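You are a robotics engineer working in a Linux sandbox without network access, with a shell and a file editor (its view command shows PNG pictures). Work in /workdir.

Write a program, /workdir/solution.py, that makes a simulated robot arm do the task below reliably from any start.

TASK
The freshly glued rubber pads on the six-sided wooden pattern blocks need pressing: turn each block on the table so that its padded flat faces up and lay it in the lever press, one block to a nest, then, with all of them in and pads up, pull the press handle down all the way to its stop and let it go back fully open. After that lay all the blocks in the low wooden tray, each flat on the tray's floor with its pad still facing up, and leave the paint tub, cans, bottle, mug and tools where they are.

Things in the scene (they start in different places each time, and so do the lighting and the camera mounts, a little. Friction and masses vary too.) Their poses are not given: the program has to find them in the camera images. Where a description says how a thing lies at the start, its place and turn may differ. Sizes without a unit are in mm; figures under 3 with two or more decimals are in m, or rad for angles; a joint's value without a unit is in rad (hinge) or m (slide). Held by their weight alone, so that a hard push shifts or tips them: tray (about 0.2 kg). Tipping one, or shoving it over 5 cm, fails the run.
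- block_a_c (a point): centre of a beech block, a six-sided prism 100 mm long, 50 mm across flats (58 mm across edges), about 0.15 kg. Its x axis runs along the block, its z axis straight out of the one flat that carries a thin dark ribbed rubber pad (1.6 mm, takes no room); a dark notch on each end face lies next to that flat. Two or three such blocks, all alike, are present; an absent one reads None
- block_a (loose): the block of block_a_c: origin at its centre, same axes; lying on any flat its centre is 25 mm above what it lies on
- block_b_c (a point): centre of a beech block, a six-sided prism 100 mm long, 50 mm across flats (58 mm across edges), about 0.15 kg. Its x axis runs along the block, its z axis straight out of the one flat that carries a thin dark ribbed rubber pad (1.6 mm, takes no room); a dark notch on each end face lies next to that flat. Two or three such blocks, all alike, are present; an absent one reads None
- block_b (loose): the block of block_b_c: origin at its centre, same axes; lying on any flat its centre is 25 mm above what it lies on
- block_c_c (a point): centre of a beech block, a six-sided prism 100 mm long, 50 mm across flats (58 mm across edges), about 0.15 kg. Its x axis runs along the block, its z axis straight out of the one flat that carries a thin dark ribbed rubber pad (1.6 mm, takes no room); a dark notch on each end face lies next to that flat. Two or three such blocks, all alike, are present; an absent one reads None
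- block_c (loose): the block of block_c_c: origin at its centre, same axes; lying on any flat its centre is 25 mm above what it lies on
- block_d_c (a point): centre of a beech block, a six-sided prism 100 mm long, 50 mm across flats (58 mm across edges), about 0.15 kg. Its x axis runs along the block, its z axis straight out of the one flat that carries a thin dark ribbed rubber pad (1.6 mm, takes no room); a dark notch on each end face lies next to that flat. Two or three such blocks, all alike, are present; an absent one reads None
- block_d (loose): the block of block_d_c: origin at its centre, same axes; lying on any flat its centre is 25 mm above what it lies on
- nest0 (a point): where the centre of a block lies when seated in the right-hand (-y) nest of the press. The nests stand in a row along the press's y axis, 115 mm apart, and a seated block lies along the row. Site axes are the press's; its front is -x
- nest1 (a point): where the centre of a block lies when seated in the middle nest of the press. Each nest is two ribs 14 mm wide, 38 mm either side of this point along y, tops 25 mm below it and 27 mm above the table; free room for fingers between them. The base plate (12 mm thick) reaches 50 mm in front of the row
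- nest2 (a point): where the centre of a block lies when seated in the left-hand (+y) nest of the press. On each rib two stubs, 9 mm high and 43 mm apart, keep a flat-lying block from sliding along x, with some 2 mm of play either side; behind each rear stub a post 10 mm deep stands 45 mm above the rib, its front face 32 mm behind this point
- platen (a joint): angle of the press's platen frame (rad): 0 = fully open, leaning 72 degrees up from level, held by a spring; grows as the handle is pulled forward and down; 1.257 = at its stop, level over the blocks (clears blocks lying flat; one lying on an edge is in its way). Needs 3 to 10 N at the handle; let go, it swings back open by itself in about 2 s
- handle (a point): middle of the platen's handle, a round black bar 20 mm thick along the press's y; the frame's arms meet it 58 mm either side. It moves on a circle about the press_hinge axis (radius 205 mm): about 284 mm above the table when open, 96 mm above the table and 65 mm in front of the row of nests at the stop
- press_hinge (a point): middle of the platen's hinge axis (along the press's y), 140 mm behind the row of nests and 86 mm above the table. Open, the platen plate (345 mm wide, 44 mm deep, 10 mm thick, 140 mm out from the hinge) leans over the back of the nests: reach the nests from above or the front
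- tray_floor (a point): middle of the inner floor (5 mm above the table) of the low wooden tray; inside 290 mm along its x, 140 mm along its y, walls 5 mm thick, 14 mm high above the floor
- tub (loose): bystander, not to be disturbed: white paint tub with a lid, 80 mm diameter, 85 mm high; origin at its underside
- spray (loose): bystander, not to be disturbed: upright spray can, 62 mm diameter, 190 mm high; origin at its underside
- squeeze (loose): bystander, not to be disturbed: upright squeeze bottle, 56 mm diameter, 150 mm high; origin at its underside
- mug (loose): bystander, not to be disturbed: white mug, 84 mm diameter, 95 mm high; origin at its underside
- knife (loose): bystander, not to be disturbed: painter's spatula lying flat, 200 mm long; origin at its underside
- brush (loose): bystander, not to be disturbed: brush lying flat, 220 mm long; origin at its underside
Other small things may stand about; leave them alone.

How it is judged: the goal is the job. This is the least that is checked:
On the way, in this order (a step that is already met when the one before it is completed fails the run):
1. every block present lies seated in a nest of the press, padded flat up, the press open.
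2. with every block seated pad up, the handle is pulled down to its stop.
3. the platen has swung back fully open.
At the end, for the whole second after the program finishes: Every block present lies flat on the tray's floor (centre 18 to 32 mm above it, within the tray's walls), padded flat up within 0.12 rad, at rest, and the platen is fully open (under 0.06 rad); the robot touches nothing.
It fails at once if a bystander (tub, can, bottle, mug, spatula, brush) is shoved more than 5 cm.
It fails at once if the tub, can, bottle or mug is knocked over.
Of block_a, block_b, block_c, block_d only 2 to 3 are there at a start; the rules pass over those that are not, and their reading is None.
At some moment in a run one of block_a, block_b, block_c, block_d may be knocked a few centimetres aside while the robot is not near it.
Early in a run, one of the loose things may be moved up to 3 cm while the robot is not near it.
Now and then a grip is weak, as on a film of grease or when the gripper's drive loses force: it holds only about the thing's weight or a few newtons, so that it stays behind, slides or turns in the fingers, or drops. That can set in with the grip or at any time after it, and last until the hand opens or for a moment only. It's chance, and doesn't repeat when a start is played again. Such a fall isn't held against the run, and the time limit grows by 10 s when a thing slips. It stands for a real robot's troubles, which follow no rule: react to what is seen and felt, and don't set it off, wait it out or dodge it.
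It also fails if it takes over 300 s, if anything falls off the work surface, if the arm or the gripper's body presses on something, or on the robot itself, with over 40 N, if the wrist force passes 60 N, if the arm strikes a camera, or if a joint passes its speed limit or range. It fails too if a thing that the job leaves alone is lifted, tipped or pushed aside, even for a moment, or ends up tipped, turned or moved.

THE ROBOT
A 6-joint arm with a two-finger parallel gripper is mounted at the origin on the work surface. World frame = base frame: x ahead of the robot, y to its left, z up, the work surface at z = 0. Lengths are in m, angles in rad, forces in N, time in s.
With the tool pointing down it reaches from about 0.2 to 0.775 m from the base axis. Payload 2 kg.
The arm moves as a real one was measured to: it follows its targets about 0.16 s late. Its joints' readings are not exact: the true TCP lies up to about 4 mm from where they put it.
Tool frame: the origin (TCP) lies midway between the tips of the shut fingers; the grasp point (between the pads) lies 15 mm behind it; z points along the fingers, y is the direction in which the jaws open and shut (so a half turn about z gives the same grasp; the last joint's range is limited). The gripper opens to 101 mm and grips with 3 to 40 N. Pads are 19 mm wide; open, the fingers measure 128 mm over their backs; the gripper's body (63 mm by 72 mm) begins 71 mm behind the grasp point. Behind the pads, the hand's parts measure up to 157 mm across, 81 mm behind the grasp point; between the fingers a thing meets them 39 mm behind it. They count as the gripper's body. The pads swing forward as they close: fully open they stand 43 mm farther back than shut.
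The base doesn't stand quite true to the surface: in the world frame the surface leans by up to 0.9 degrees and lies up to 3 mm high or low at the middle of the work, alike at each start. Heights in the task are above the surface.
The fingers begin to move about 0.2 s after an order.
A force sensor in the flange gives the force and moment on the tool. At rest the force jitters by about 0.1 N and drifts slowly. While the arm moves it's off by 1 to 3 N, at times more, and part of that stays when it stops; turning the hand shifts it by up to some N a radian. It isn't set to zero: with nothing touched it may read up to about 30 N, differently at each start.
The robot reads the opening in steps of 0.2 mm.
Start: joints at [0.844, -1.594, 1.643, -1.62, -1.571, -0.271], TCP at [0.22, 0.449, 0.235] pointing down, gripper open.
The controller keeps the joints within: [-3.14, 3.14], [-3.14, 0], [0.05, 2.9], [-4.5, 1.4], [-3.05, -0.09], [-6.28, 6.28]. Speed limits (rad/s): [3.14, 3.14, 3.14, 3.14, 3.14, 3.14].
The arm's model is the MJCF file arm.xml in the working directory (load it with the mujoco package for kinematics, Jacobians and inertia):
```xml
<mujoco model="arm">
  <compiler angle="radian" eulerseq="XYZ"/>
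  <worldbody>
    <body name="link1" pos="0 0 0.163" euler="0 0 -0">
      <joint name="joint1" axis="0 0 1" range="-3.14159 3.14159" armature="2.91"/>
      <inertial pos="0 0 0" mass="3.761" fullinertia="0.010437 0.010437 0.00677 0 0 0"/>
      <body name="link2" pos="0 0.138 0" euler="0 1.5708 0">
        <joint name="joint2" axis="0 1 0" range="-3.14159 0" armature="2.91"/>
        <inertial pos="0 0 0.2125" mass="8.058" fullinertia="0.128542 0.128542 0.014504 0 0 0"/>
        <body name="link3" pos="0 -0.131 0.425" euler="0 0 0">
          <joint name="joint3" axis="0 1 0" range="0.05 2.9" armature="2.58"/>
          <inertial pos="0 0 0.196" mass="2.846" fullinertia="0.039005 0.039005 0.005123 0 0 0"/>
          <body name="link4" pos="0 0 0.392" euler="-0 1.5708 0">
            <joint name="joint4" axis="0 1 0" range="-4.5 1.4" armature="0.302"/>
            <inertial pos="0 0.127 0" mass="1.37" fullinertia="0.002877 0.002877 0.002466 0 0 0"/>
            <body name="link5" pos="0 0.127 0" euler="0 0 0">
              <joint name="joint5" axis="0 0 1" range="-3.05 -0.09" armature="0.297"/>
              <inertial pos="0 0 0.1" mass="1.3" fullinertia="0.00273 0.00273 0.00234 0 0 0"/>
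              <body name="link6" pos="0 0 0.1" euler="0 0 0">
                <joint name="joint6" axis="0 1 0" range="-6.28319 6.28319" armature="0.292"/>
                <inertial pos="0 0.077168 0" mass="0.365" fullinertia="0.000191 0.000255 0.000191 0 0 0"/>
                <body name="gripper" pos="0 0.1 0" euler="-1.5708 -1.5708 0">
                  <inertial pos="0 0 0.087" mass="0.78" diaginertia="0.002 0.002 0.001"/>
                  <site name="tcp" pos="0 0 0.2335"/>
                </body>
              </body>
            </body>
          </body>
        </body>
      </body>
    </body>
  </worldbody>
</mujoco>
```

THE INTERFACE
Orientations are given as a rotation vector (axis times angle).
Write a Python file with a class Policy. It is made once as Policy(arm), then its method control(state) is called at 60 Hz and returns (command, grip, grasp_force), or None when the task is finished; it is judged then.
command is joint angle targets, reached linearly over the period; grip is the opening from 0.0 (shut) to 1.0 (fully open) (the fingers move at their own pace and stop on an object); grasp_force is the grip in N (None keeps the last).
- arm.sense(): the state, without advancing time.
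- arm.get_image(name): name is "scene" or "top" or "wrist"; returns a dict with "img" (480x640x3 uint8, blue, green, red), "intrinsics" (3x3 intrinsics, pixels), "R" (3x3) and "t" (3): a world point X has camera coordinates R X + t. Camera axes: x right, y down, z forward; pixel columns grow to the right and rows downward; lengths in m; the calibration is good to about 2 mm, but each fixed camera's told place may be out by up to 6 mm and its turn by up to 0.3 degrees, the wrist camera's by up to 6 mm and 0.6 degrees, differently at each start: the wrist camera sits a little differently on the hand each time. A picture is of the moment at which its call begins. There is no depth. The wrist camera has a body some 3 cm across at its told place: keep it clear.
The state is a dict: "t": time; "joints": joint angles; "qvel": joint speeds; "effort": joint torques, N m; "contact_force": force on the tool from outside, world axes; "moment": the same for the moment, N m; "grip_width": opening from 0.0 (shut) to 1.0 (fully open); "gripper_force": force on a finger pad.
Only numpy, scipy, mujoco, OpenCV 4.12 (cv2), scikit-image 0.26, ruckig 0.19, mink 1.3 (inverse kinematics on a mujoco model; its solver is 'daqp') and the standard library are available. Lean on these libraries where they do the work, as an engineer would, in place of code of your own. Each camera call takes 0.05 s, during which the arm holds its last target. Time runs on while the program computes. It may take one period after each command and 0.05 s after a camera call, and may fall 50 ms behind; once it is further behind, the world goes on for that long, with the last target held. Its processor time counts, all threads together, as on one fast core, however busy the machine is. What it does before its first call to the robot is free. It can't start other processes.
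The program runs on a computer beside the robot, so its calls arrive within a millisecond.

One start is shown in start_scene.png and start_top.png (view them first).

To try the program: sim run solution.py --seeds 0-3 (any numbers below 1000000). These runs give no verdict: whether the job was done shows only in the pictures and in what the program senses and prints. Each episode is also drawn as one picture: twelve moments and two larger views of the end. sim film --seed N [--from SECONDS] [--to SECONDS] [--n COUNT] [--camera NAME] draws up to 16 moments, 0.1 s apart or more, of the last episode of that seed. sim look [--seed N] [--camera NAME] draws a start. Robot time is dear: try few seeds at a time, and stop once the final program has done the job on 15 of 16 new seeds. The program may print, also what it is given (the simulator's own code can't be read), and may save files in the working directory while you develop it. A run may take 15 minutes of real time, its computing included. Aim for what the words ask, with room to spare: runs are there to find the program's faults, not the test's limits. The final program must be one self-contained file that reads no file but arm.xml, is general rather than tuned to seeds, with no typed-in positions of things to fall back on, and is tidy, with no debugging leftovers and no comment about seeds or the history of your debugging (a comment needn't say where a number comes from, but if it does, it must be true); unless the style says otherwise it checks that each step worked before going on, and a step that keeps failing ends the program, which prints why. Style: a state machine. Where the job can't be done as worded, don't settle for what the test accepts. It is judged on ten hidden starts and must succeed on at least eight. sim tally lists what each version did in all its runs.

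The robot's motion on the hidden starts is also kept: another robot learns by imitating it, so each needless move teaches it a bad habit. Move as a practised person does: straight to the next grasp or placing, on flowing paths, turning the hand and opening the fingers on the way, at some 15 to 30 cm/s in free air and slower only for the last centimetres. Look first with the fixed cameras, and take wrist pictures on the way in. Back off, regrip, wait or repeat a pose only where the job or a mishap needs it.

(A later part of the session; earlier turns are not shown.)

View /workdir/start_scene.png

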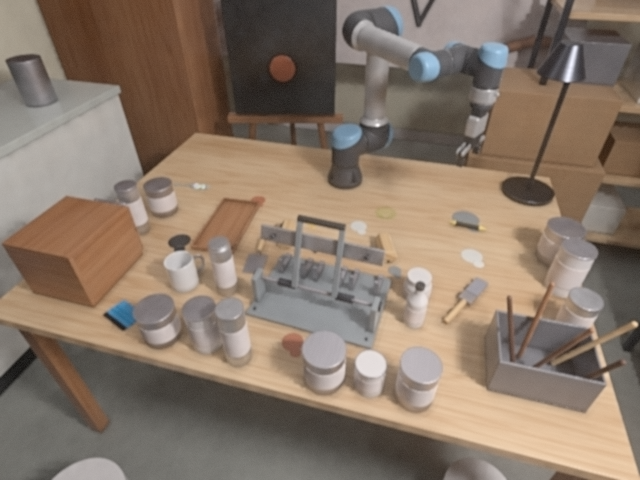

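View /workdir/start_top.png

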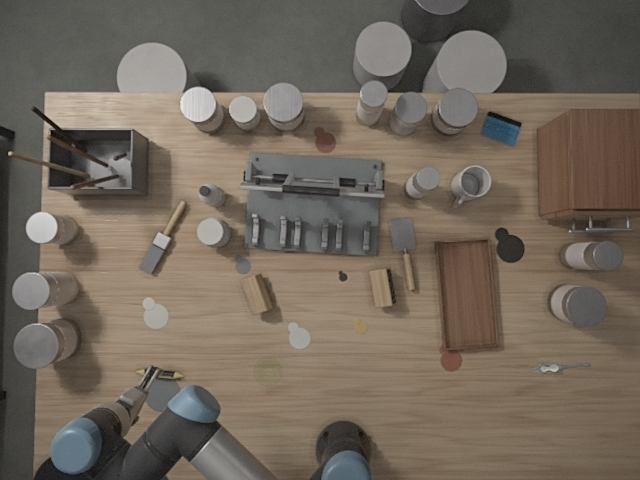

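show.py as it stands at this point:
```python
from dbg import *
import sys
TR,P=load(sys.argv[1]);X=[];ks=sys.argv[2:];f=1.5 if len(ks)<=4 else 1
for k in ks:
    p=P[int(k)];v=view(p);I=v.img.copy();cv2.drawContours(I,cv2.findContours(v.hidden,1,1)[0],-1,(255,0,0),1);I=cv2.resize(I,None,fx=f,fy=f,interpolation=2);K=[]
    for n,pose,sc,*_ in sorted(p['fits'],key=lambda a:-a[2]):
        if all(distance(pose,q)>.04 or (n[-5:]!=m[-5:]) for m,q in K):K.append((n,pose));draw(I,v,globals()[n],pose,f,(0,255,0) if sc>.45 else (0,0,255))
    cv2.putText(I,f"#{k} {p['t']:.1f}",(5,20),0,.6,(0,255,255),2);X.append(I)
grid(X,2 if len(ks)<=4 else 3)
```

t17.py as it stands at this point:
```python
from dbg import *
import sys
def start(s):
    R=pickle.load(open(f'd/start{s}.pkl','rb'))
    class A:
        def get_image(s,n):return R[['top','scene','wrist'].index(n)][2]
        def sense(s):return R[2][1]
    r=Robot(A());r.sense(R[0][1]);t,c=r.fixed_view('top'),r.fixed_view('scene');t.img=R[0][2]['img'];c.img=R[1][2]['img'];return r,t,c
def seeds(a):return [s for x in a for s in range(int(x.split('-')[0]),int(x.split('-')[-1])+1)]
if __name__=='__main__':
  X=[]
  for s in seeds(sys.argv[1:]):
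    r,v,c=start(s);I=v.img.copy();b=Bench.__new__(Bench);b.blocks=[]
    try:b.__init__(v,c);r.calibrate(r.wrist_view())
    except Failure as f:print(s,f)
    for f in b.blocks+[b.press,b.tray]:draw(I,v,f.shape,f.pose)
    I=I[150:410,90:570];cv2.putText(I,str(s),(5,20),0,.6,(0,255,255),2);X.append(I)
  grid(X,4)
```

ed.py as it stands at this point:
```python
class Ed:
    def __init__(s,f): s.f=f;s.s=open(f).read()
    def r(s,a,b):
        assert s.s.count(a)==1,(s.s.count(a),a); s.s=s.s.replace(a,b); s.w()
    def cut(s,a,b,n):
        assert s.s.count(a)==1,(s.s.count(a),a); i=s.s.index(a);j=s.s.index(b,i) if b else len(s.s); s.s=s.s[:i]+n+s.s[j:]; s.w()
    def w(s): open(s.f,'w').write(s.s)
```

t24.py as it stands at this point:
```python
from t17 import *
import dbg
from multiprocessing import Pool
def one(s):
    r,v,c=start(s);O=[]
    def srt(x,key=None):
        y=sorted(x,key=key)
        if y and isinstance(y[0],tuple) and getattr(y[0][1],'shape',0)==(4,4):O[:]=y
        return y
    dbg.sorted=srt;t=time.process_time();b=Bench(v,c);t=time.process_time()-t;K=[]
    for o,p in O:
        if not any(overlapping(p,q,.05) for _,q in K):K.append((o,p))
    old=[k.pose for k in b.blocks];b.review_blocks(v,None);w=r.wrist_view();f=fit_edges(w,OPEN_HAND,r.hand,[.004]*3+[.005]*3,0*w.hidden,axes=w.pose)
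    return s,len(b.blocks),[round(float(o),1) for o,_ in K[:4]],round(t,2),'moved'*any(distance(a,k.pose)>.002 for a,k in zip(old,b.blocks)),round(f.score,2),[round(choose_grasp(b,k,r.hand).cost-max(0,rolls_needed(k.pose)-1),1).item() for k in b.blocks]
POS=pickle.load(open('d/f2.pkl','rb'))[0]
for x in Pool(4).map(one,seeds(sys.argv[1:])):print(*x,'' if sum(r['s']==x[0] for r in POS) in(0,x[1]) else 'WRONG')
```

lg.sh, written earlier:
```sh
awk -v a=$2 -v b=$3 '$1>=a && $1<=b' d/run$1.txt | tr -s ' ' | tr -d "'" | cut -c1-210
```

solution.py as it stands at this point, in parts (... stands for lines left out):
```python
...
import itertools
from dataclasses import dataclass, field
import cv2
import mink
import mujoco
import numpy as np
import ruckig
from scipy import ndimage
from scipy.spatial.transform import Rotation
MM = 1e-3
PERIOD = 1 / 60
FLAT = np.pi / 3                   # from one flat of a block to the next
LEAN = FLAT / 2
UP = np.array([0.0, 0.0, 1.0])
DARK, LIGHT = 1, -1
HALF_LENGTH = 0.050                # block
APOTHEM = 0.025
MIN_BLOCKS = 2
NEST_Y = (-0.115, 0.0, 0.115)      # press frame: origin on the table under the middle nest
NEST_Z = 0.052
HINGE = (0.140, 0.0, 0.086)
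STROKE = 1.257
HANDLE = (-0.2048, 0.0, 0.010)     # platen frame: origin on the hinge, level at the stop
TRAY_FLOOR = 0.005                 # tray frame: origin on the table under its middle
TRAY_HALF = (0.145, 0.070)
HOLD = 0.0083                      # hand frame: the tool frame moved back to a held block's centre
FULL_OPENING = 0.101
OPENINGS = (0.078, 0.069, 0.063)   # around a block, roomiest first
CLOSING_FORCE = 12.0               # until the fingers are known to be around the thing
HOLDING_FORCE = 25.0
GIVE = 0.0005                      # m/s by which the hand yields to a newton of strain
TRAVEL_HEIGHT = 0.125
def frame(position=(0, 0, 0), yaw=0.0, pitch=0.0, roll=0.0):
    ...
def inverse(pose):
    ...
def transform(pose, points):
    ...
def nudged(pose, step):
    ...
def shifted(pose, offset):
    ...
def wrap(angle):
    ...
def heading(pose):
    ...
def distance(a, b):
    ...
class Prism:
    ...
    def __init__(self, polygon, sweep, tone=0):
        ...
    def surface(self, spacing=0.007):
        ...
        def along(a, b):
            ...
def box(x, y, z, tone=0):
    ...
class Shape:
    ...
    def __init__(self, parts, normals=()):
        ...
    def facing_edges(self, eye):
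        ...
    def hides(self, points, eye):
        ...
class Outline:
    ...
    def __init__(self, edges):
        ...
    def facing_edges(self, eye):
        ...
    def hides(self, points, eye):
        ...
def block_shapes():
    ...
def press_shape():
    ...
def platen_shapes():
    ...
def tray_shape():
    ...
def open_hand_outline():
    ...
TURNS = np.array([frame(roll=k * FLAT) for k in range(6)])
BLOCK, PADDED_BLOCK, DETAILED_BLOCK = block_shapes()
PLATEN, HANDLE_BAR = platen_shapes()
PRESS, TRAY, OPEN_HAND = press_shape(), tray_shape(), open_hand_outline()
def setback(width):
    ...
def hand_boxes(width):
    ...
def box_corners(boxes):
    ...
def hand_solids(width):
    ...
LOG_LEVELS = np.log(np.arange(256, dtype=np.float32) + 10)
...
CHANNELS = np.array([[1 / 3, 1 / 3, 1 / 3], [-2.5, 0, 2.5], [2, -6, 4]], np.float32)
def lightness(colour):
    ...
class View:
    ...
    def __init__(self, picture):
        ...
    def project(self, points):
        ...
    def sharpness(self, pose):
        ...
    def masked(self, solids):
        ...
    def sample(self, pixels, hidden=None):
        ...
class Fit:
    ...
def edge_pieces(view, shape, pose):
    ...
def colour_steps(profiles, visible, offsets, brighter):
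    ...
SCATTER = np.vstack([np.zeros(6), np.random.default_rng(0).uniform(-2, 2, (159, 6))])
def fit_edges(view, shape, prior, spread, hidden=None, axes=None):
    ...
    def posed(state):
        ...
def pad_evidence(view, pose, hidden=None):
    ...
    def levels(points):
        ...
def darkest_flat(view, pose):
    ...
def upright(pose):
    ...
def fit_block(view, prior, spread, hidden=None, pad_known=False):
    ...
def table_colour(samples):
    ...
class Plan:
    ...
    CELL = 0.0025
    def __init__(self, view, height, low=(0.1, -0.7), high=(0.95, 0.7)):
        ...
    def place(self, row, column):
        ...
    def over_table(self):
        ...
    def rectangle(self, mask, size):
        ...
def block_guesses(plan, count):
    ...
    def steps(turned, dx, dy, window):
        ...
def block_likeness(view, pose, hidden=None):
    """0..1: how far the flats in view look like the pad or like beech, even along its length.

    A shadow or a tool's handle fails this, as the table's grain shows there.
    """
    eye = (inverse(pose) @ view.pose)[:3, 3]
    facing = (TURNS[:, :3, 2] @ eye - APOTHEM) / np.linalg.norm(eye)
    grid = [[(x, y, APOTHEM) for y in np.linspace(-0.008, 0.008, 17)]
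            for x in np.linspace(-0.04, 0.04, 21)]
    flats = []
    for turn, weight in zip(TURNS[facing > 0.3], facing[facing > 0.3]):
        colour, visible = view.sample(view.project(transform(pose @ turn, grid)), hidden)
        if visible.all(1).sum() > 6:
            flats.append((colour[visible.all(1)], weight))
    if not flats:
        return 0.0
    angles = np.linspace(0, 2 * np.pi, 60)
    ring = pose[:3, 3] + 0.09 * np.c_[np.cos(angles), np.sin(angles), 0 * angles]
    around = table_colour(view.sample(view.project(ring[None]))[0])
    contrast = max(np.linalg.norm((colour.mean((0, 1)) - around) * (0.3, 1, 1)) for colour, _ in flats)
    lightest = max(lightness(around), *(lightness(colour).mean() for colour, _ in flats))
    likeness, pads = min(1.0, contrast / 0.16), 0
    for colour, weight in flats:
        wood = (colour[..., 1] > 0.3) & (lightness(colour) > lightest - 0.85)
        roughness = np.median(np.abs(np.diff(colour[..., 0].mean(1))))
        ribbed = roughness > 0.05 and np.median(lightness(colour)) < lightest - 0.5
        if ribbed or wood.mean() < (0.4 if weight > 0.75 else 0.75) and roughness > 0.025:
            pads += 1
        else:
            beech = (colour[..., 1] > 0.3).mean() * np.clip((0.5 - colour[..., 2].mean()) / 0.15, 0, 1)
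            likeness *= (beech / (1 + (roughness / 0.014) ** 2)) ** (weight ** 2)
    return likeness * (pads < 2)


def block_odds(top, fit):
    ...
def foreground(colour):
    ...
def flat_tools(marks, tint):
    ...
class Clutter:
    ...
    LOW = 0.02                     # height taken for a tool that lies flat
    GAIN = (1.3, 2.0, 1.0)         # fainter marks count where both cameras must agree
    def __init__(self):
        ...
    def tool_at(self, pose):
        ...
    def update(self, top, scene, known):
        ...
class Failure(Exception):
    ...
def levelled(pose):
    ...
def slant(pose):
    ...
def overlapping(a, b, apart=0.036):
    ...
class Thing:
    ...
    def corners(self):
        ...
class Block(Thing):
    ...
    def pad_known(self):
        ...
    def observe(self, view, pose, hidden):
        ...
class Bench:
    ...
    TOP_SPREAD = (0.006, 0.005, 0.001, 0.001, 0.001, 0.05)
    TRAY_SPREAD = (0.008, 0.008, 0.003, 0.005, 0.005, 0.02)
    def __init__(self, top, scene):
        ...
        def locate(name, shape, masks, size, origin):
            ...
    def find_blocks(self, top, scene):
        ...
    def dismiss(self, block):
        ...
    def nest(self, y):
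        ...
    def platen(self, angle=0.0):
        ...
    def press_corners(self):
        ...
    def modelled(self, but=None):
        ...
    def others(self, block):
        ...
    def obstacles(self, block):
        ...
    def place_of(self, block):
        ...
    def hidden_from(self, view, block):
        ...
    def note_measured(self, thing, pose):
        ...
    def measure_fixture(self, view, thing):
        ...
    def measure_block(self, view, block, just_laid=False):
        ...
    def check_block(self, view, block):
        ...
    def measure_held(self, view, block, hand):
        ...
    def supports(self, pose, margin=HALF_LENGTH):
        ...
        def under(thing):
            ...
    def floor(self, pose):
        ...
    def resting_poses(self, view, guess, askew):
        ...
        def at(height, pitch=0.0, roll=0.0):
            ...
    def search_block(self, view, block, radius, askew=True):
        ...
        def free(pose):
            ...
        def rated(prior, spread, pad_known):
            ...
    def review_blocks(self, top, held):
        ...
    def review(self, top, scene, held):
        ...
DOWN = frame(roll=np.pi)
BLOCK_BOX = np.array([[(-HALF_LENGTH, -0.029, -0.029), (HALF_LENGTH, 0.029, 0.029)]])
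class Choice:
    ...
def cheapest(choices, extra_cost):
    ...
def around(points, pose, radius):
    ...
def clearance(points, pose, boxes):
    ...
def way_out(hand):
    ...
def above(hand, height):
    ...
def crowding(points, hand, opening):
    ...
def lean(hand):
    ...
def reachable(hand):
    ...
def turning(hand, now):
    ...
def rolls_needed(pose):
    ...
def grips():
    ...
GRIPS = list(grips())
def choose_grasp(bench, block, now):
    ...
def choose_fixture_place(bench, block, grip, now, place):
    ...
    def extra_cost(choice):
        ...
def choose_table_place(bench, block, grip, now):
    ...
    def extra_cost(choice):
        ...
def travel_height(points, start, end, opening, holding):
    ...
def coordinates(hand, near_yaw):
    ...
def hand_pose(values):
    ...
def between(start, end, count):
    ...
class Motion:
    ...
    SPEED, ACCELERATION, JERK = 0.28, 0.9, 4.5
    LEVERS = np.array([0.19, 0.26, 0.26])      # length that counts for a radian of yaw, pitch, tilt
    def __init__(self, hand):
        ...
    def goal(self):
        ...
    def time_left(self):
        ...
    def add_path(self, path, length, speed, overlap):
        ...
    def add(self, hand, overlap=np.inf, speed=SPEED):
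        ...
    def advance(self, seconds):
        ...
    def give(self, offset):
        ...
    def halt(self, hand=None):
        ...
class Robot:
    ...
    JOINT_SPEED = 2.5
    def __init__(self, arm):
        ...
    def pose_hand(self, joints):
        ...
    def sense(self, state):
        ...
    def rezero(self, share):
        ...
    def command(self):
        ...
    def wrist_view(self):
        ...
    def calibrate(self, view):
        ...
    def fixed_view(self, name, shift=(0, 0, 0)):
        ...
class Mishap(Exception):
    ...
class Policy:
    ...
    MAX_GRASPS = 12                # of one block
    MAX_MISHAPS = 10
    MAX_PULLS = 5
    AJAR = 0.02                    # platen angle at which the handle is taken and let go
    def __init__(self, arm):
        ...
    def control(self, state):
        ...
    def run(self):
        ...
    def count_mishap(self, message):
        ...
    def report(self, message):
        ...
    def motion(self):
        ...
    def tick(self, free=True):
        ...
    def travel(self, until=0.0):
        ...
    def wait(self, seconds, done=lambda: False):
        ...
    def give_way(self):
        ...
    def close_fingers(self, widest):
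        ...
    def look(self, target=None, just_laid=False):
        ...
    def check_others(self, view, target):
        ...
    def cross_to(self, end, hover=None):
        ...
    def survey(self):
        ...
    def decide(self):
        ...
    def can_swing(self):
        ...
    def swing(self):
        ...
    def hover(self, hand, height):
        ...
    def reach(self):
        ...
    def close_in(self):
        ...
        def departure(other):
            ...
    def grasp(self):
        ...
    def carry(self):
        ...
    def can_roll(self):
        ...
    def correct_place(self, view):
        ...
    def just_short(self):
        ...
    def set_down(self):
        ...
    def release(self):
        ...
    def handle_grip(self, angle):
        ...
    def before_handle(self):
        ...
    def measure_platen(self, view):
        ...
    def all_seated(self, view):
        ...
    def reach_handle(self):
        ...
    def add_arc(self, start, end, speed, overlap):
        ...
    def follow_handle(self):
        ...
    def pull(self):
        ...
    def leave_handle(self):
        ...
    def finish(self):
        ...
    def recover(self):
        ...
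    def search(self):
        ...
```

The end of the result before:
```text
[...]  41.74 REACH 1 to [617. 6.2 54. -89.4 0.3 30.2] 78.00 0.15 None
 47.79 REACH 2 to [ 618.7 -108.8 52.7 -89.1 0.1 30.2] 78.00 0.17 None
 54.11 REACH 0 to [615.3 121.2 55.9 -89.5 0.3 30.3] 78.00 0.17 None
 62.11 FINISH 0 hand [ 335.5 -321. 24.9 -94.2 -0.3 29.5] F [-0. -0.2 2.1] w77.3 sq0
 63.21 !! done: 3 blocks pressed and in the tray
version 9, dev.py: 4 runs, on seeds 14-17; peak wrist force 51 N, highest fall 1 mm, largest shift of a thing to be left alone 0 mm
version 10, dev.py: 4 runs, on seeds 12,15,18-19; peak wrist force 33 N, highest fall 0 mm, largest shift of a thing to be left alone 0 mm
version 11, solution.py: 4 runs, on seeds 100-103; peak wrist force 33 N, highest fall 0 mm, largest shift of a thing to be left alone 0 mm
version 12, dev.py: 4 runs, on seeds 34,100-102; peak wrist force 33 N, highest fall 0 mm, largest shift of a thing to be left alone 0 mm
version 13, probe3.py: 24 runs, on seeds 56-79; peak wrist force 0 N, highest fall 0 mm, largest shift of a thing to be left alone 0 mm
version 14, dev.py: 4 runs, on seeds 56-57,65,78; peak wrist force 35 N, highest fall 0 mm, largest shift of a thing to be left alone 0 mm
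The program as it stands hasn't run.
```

```bash
cd /workdir && sh lg.sh 56 6.9 15; python3 show.py 56 11 12 13 14; awk 'length>120' solution.py
```

View /workdir/m.png

```text
 6.92 REACH 1 hand [605. 173.9 57.3 88.4 -0.1 -31.4] F [-0.2 -0.5 2.1] w75.6 sq0 to [ 432.2 -117.1 25. -10.9 0. -30. ] 78.00 1.44 None
 8.53 e_block #11 1 False [0.41/0.8, L0.22] [ 432.2 -117.1 25. 169.1 -0. 120. ] d [0. 0. 0.] 0.00 None 7ms
 8.53 h_block #11 1 True [0.77/0.6, L0.25, 0.58/0.4, 0.25/0.5, 0.13/0.5, 0.40/0.7, 0.19/0.8, 0.20/0.9] [ 432.6 -142.1 24.6 169.1 -0. 120.3] d [ 0.4 -25. -0.4] 0.00 None 302ms
 9.03 e_block #12 1 True [0.65/1.0, 0.57/1.0] [ 431.6 -142.8 22.4 169.1 0.1 119.8] d [-1. -0.7 -2.2] -1.47 None 16ms
 10.15 e_block #13 1 True [0.59/1.0] [ 431.2 -143.6 22.9 169.1 0.1 119.8] d [-0.4 -0.8 0.5] -2.00 None 8ms
 11.40 GRASP 1 hand [ 431.3 -142.8 25.2 -10.9 -0.1 -29.8] F [-0.5 -0.3 -0.5] w78.1 sq0
 11.92 CARRY 1 hand [ 431.3 -143.5 23. -10.9 -0.1 -29.8] F [-1.4 2.4 4.2] w49.5 sq23
 11.92 SET_DOWN 1 hand [ 431.3 -143.5 23. -10.9 -0.1 -29.8] F [-1.4 2.4 4.2] w49.5 sq23 to [ 431.2 -143.7 23. -10.9 -0. 30. ] 78.00 1.00 None
 14.03 RELEASE 1 hand [ 431.1 -144.1 21.6 -10.9 0. 30. ] F [-5.5 -3.3 18.3] w49.5 sq27
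 14.38 e_block #16 1 True [0.60/0.7] [ 430.7 -145.1 22.5 169.2 -0. 59.8] d [-0.3 -1. 1.1] -2.00 None 8ms
 14.45 SWING 1 hand [ 431.1 -144.1 22. -10.9 -0. 30. ] F [-0.3 -0.3 1.7] w75.6 sq0 to [ 430.7 -145.1 22.5 -10.8 0. -29.8] 78.00 0.00 None
```

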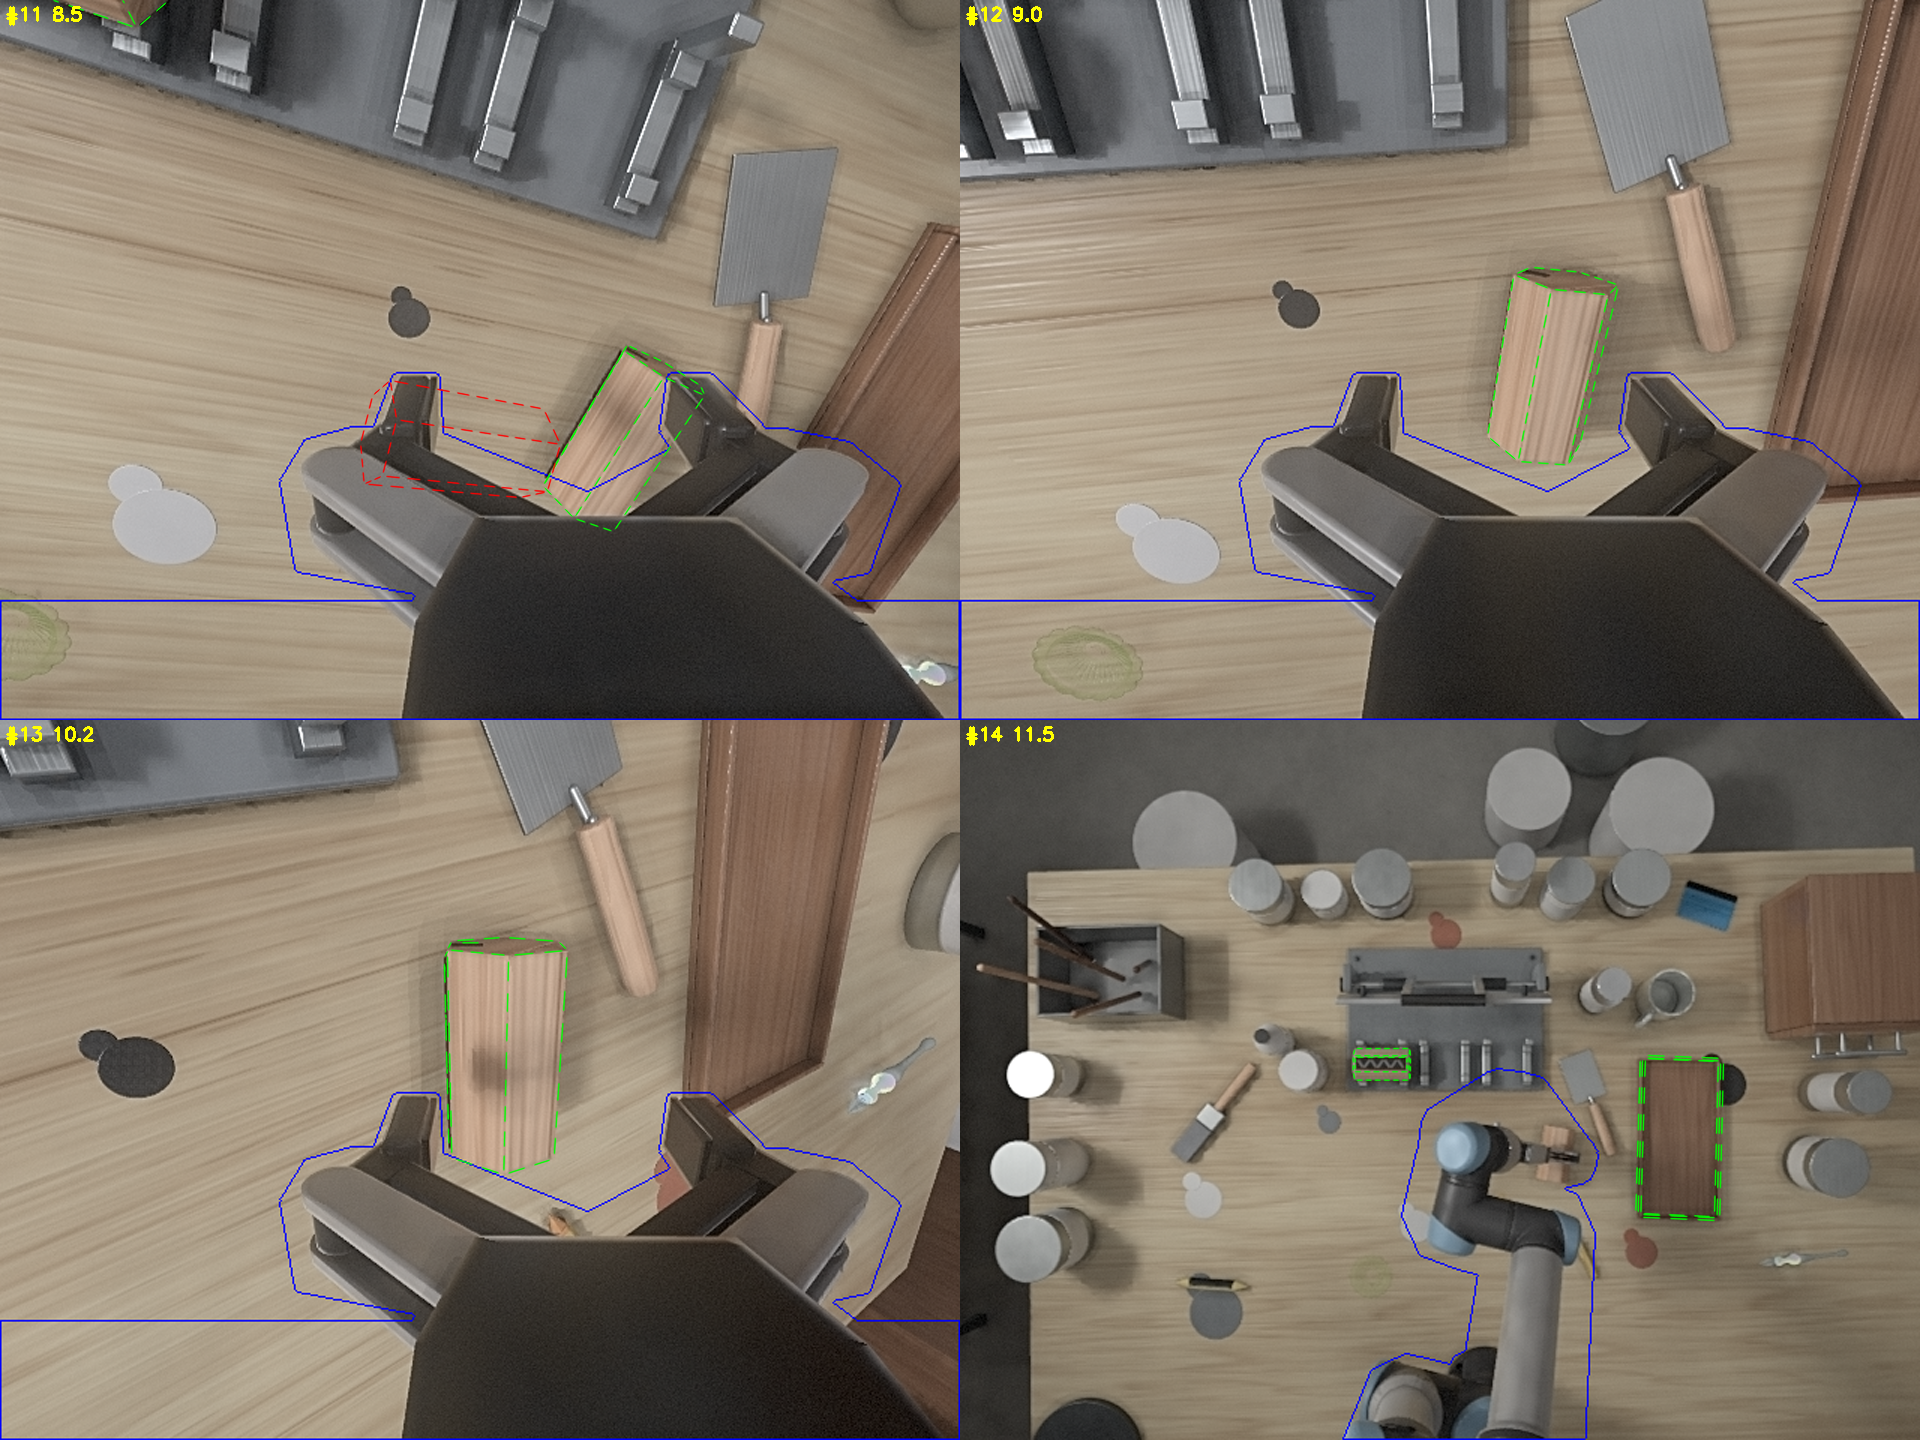

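```bash
cd /workdir && cat > t26.py <<'E'
from t17 import *
np.set_printoptions(precision=2)
def red(v,pose):
    eye=(inverse(pose)@v.pose)[:3,3];fa=(TURNS[:,:3,2]@eye-APOTHEM)/np.linalg.norm(eye);g=[[(x,y,APOTHEM) for y in np.linspace(-.008,.008,17)] for x in np.linspace(-.04,.04,21)];o=[(0,0)]
    for t,w in zip(TURNS,fa):
        c,vi=v.sample(v.project(transform(pose@t,g)));c=c[vi.all(1)]
        if w>.5 and len(c)>6:o.append((c[...,2].mean(),np.median(np.abs(np.diff(c[...,0].mean(1))))))
    return max(o)
for s in (3,5,7,8,9,10,12,14,15,16,17,18,19,34,56,57,65,78,100,101,102):
    TR,P=load(s);A=[];T=[]
    for p in P:
        if p['pose'][2,3]>.6:continue
        v=view(p);F=[f for f in p['fits'] if 'BLOCK' in f[0] and f[2]>.55]
        if F:f=max(F,key=lambda f:f[2]);A.append((block_likeness(v,f[1]),*red(v,f[1])))
        for f in p['fits']:
            if f[0]=='TRAY':c,vi=v.sample(v.project(transform(f[1],[[(x,.04,.005) for x in np.linspace(-.13,.13,30)]])));T+=list(c[vi][:,2])
    A=np.array(A);print(s,'L',np.percentile(A[:,0],[5,25,50]),'red',np.percentile(A[:,1],[50,95]),'tray',np.median(T).round(2))
TR,P=load(56);v=view(P[11]);print(red(v,max(P[11]['fits'],key=lambda f:f[2]*(f[1][0,3]<.5))[1]))
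E
python3 t26.py
```

```text
3 L [0.43 0.8  0.95] red [0.19 0.25] tray 0.41
5 L [0.6  0.86 0.95] red [0.17 0.32] tray 0.48
7 L [0.5  0.72 0.84] red [0.24 0.32] tray 0.48
8 L [0.   0.72 0.91] red [0.23 0.31] tray 0.52
9 L [0.17 0.52 0.67] red [0.31 0.38] tray 0.42
10 L [0.   0.64 0.92] red [0.23 0.28] tray 0.51
12 L [0.36 0.79 0.86] red [0.24 0.28] tray 0.59
14 L [0.   0.72 0.8 ] red [0.17 0.25] tray 0.39
15 L [0.52 0.56 0.74] red [0.23 0.33] tray 0.46
16 L [0.33 0.59 0.76] red [0.18 0.22] tray 0.55
17 L [0.06 0.74 0.94] red [0.21 0.29] tray 0.33
18 L [0.3  0.56 0.72] red [0.18 0.23] tray 0.46
19 L [0.7  0.81 0.9 ] red [0.25 0.28] tray 0.49
34 L [0.13 0.86 0.95] red [0.18 0.25] tray 0.43
56 L [0.   0.53 0.69] red [0.38 0.42] tray 0.47
57 L [0.32 0.49 0.79] red [0.22 0.33] tray 0.6
65 L [0.18 0.49 0.67] red [0.21 0.32] tray 0.36
78 L [0.41 0.75 0.9 ] red [0.13 0.23] tray 0.33
100 L [0.01 0.65 0.84] red [0.11 0.21] tray 0.43
101 L [0.   0.89 0.95] red [0.11 0.15] tray 0.39
102 L [0.12 0.69 0.88] red [0.14 0.24] tray 0.48
(np.float32(0.37629893), np.float32(0.035298347))
```

```bash
cd /workdir && python3 - <<'E'
from ed import Ed
e=Ed('p2.py');e.r("np.clip((0.5 - colour[..., 2].mean()) / 0.15, 0, 1)","np.clip((0.58 - colour[..., 2].mean()) / 0.2, 0.4, 1)")
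E
python3 t24.py 0-40 42-55 100-103 | grep -E "WRONG|moved"; cat p1.py p2.py p3.py > solution.py; md5sum solution.py; sim run solution.py --seeds 200-203 | sed 's/(forces.*limit)//'
cat > ends.py <<'E'
import sys,glob,os,cv2,numpy as np
X=[]
for s in sys.argv[1:]:
    I=cv2.imread(max(glob.glob(f'pics/film_*_{s}.png'),key=os.path.getmtime))[675:].copy();cv2.putText(I,s,(5,50),0,1,(0,255,255),2);X.append(cv2.resize(I,None,fx=.8,fy=.8,interpolation=3))
X+=[X[0]*0]*(len(X)%2);cv2.imwrite('m.png',np.vstack([np.hstack(X[i:i+2]) for i in range(0,len(X),2)]))
E
python3 ends.py 200 201 202 203
```

View /workdir/m.png

```text
31 3 [6.2, 5.3, -1.4, -6.3] 1.38  0.88 [0.2, 0.3, 0.2] WRONG
101 3 [10.8, 10.4, -1.9] 1.37  0.89 [0.3, 0.3, 0.8] WRONG
bb2594e971a82992472d519b115c304a  solution.py
seed 200: ran (55.86 s, 1.23 s of it while the program computed)
  peaks : {'wrist_N': 36.16, 'joint_speed': 0.57}
  printed:
    54.6 s: done: 3 blocks pressed and in the tray
seed 201: ran (65.85 s, 1.32 s of it while the program computed)
  peaks : {'wrist_N': 31.82, 'joint_speed': 0.58}
  printed:
    64.5 s: done: 3 blocks pressed and in the tray
seed 202: ran (62.07 s, 1.03 s of it while the program computed)
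  peaks : {'wrist_N': 35.46, 'joint_speed': 0.72}
  printed:
    60.8 s: done: 3 blocks pressed and in the tray
seed 203: ran (46.8 s, 1.27 s of it while the program computed)
  peaks : {'wrist_N': 27.15, 'joint_speed': 0.57}
  printed:
    45.5 s: done: 2 blocks pressed and in the tray
seed 200 drawn, picture: /workdir/pics/film_125_200.png
seed 201 drawn, picture: /workdir/pics/film_125_201.png
seed 202 drawn, picture: /workdir/pics/film_125_202.png
seed 203 drawn, picture: /workdir/pics/film_125_203.png
4 run
```

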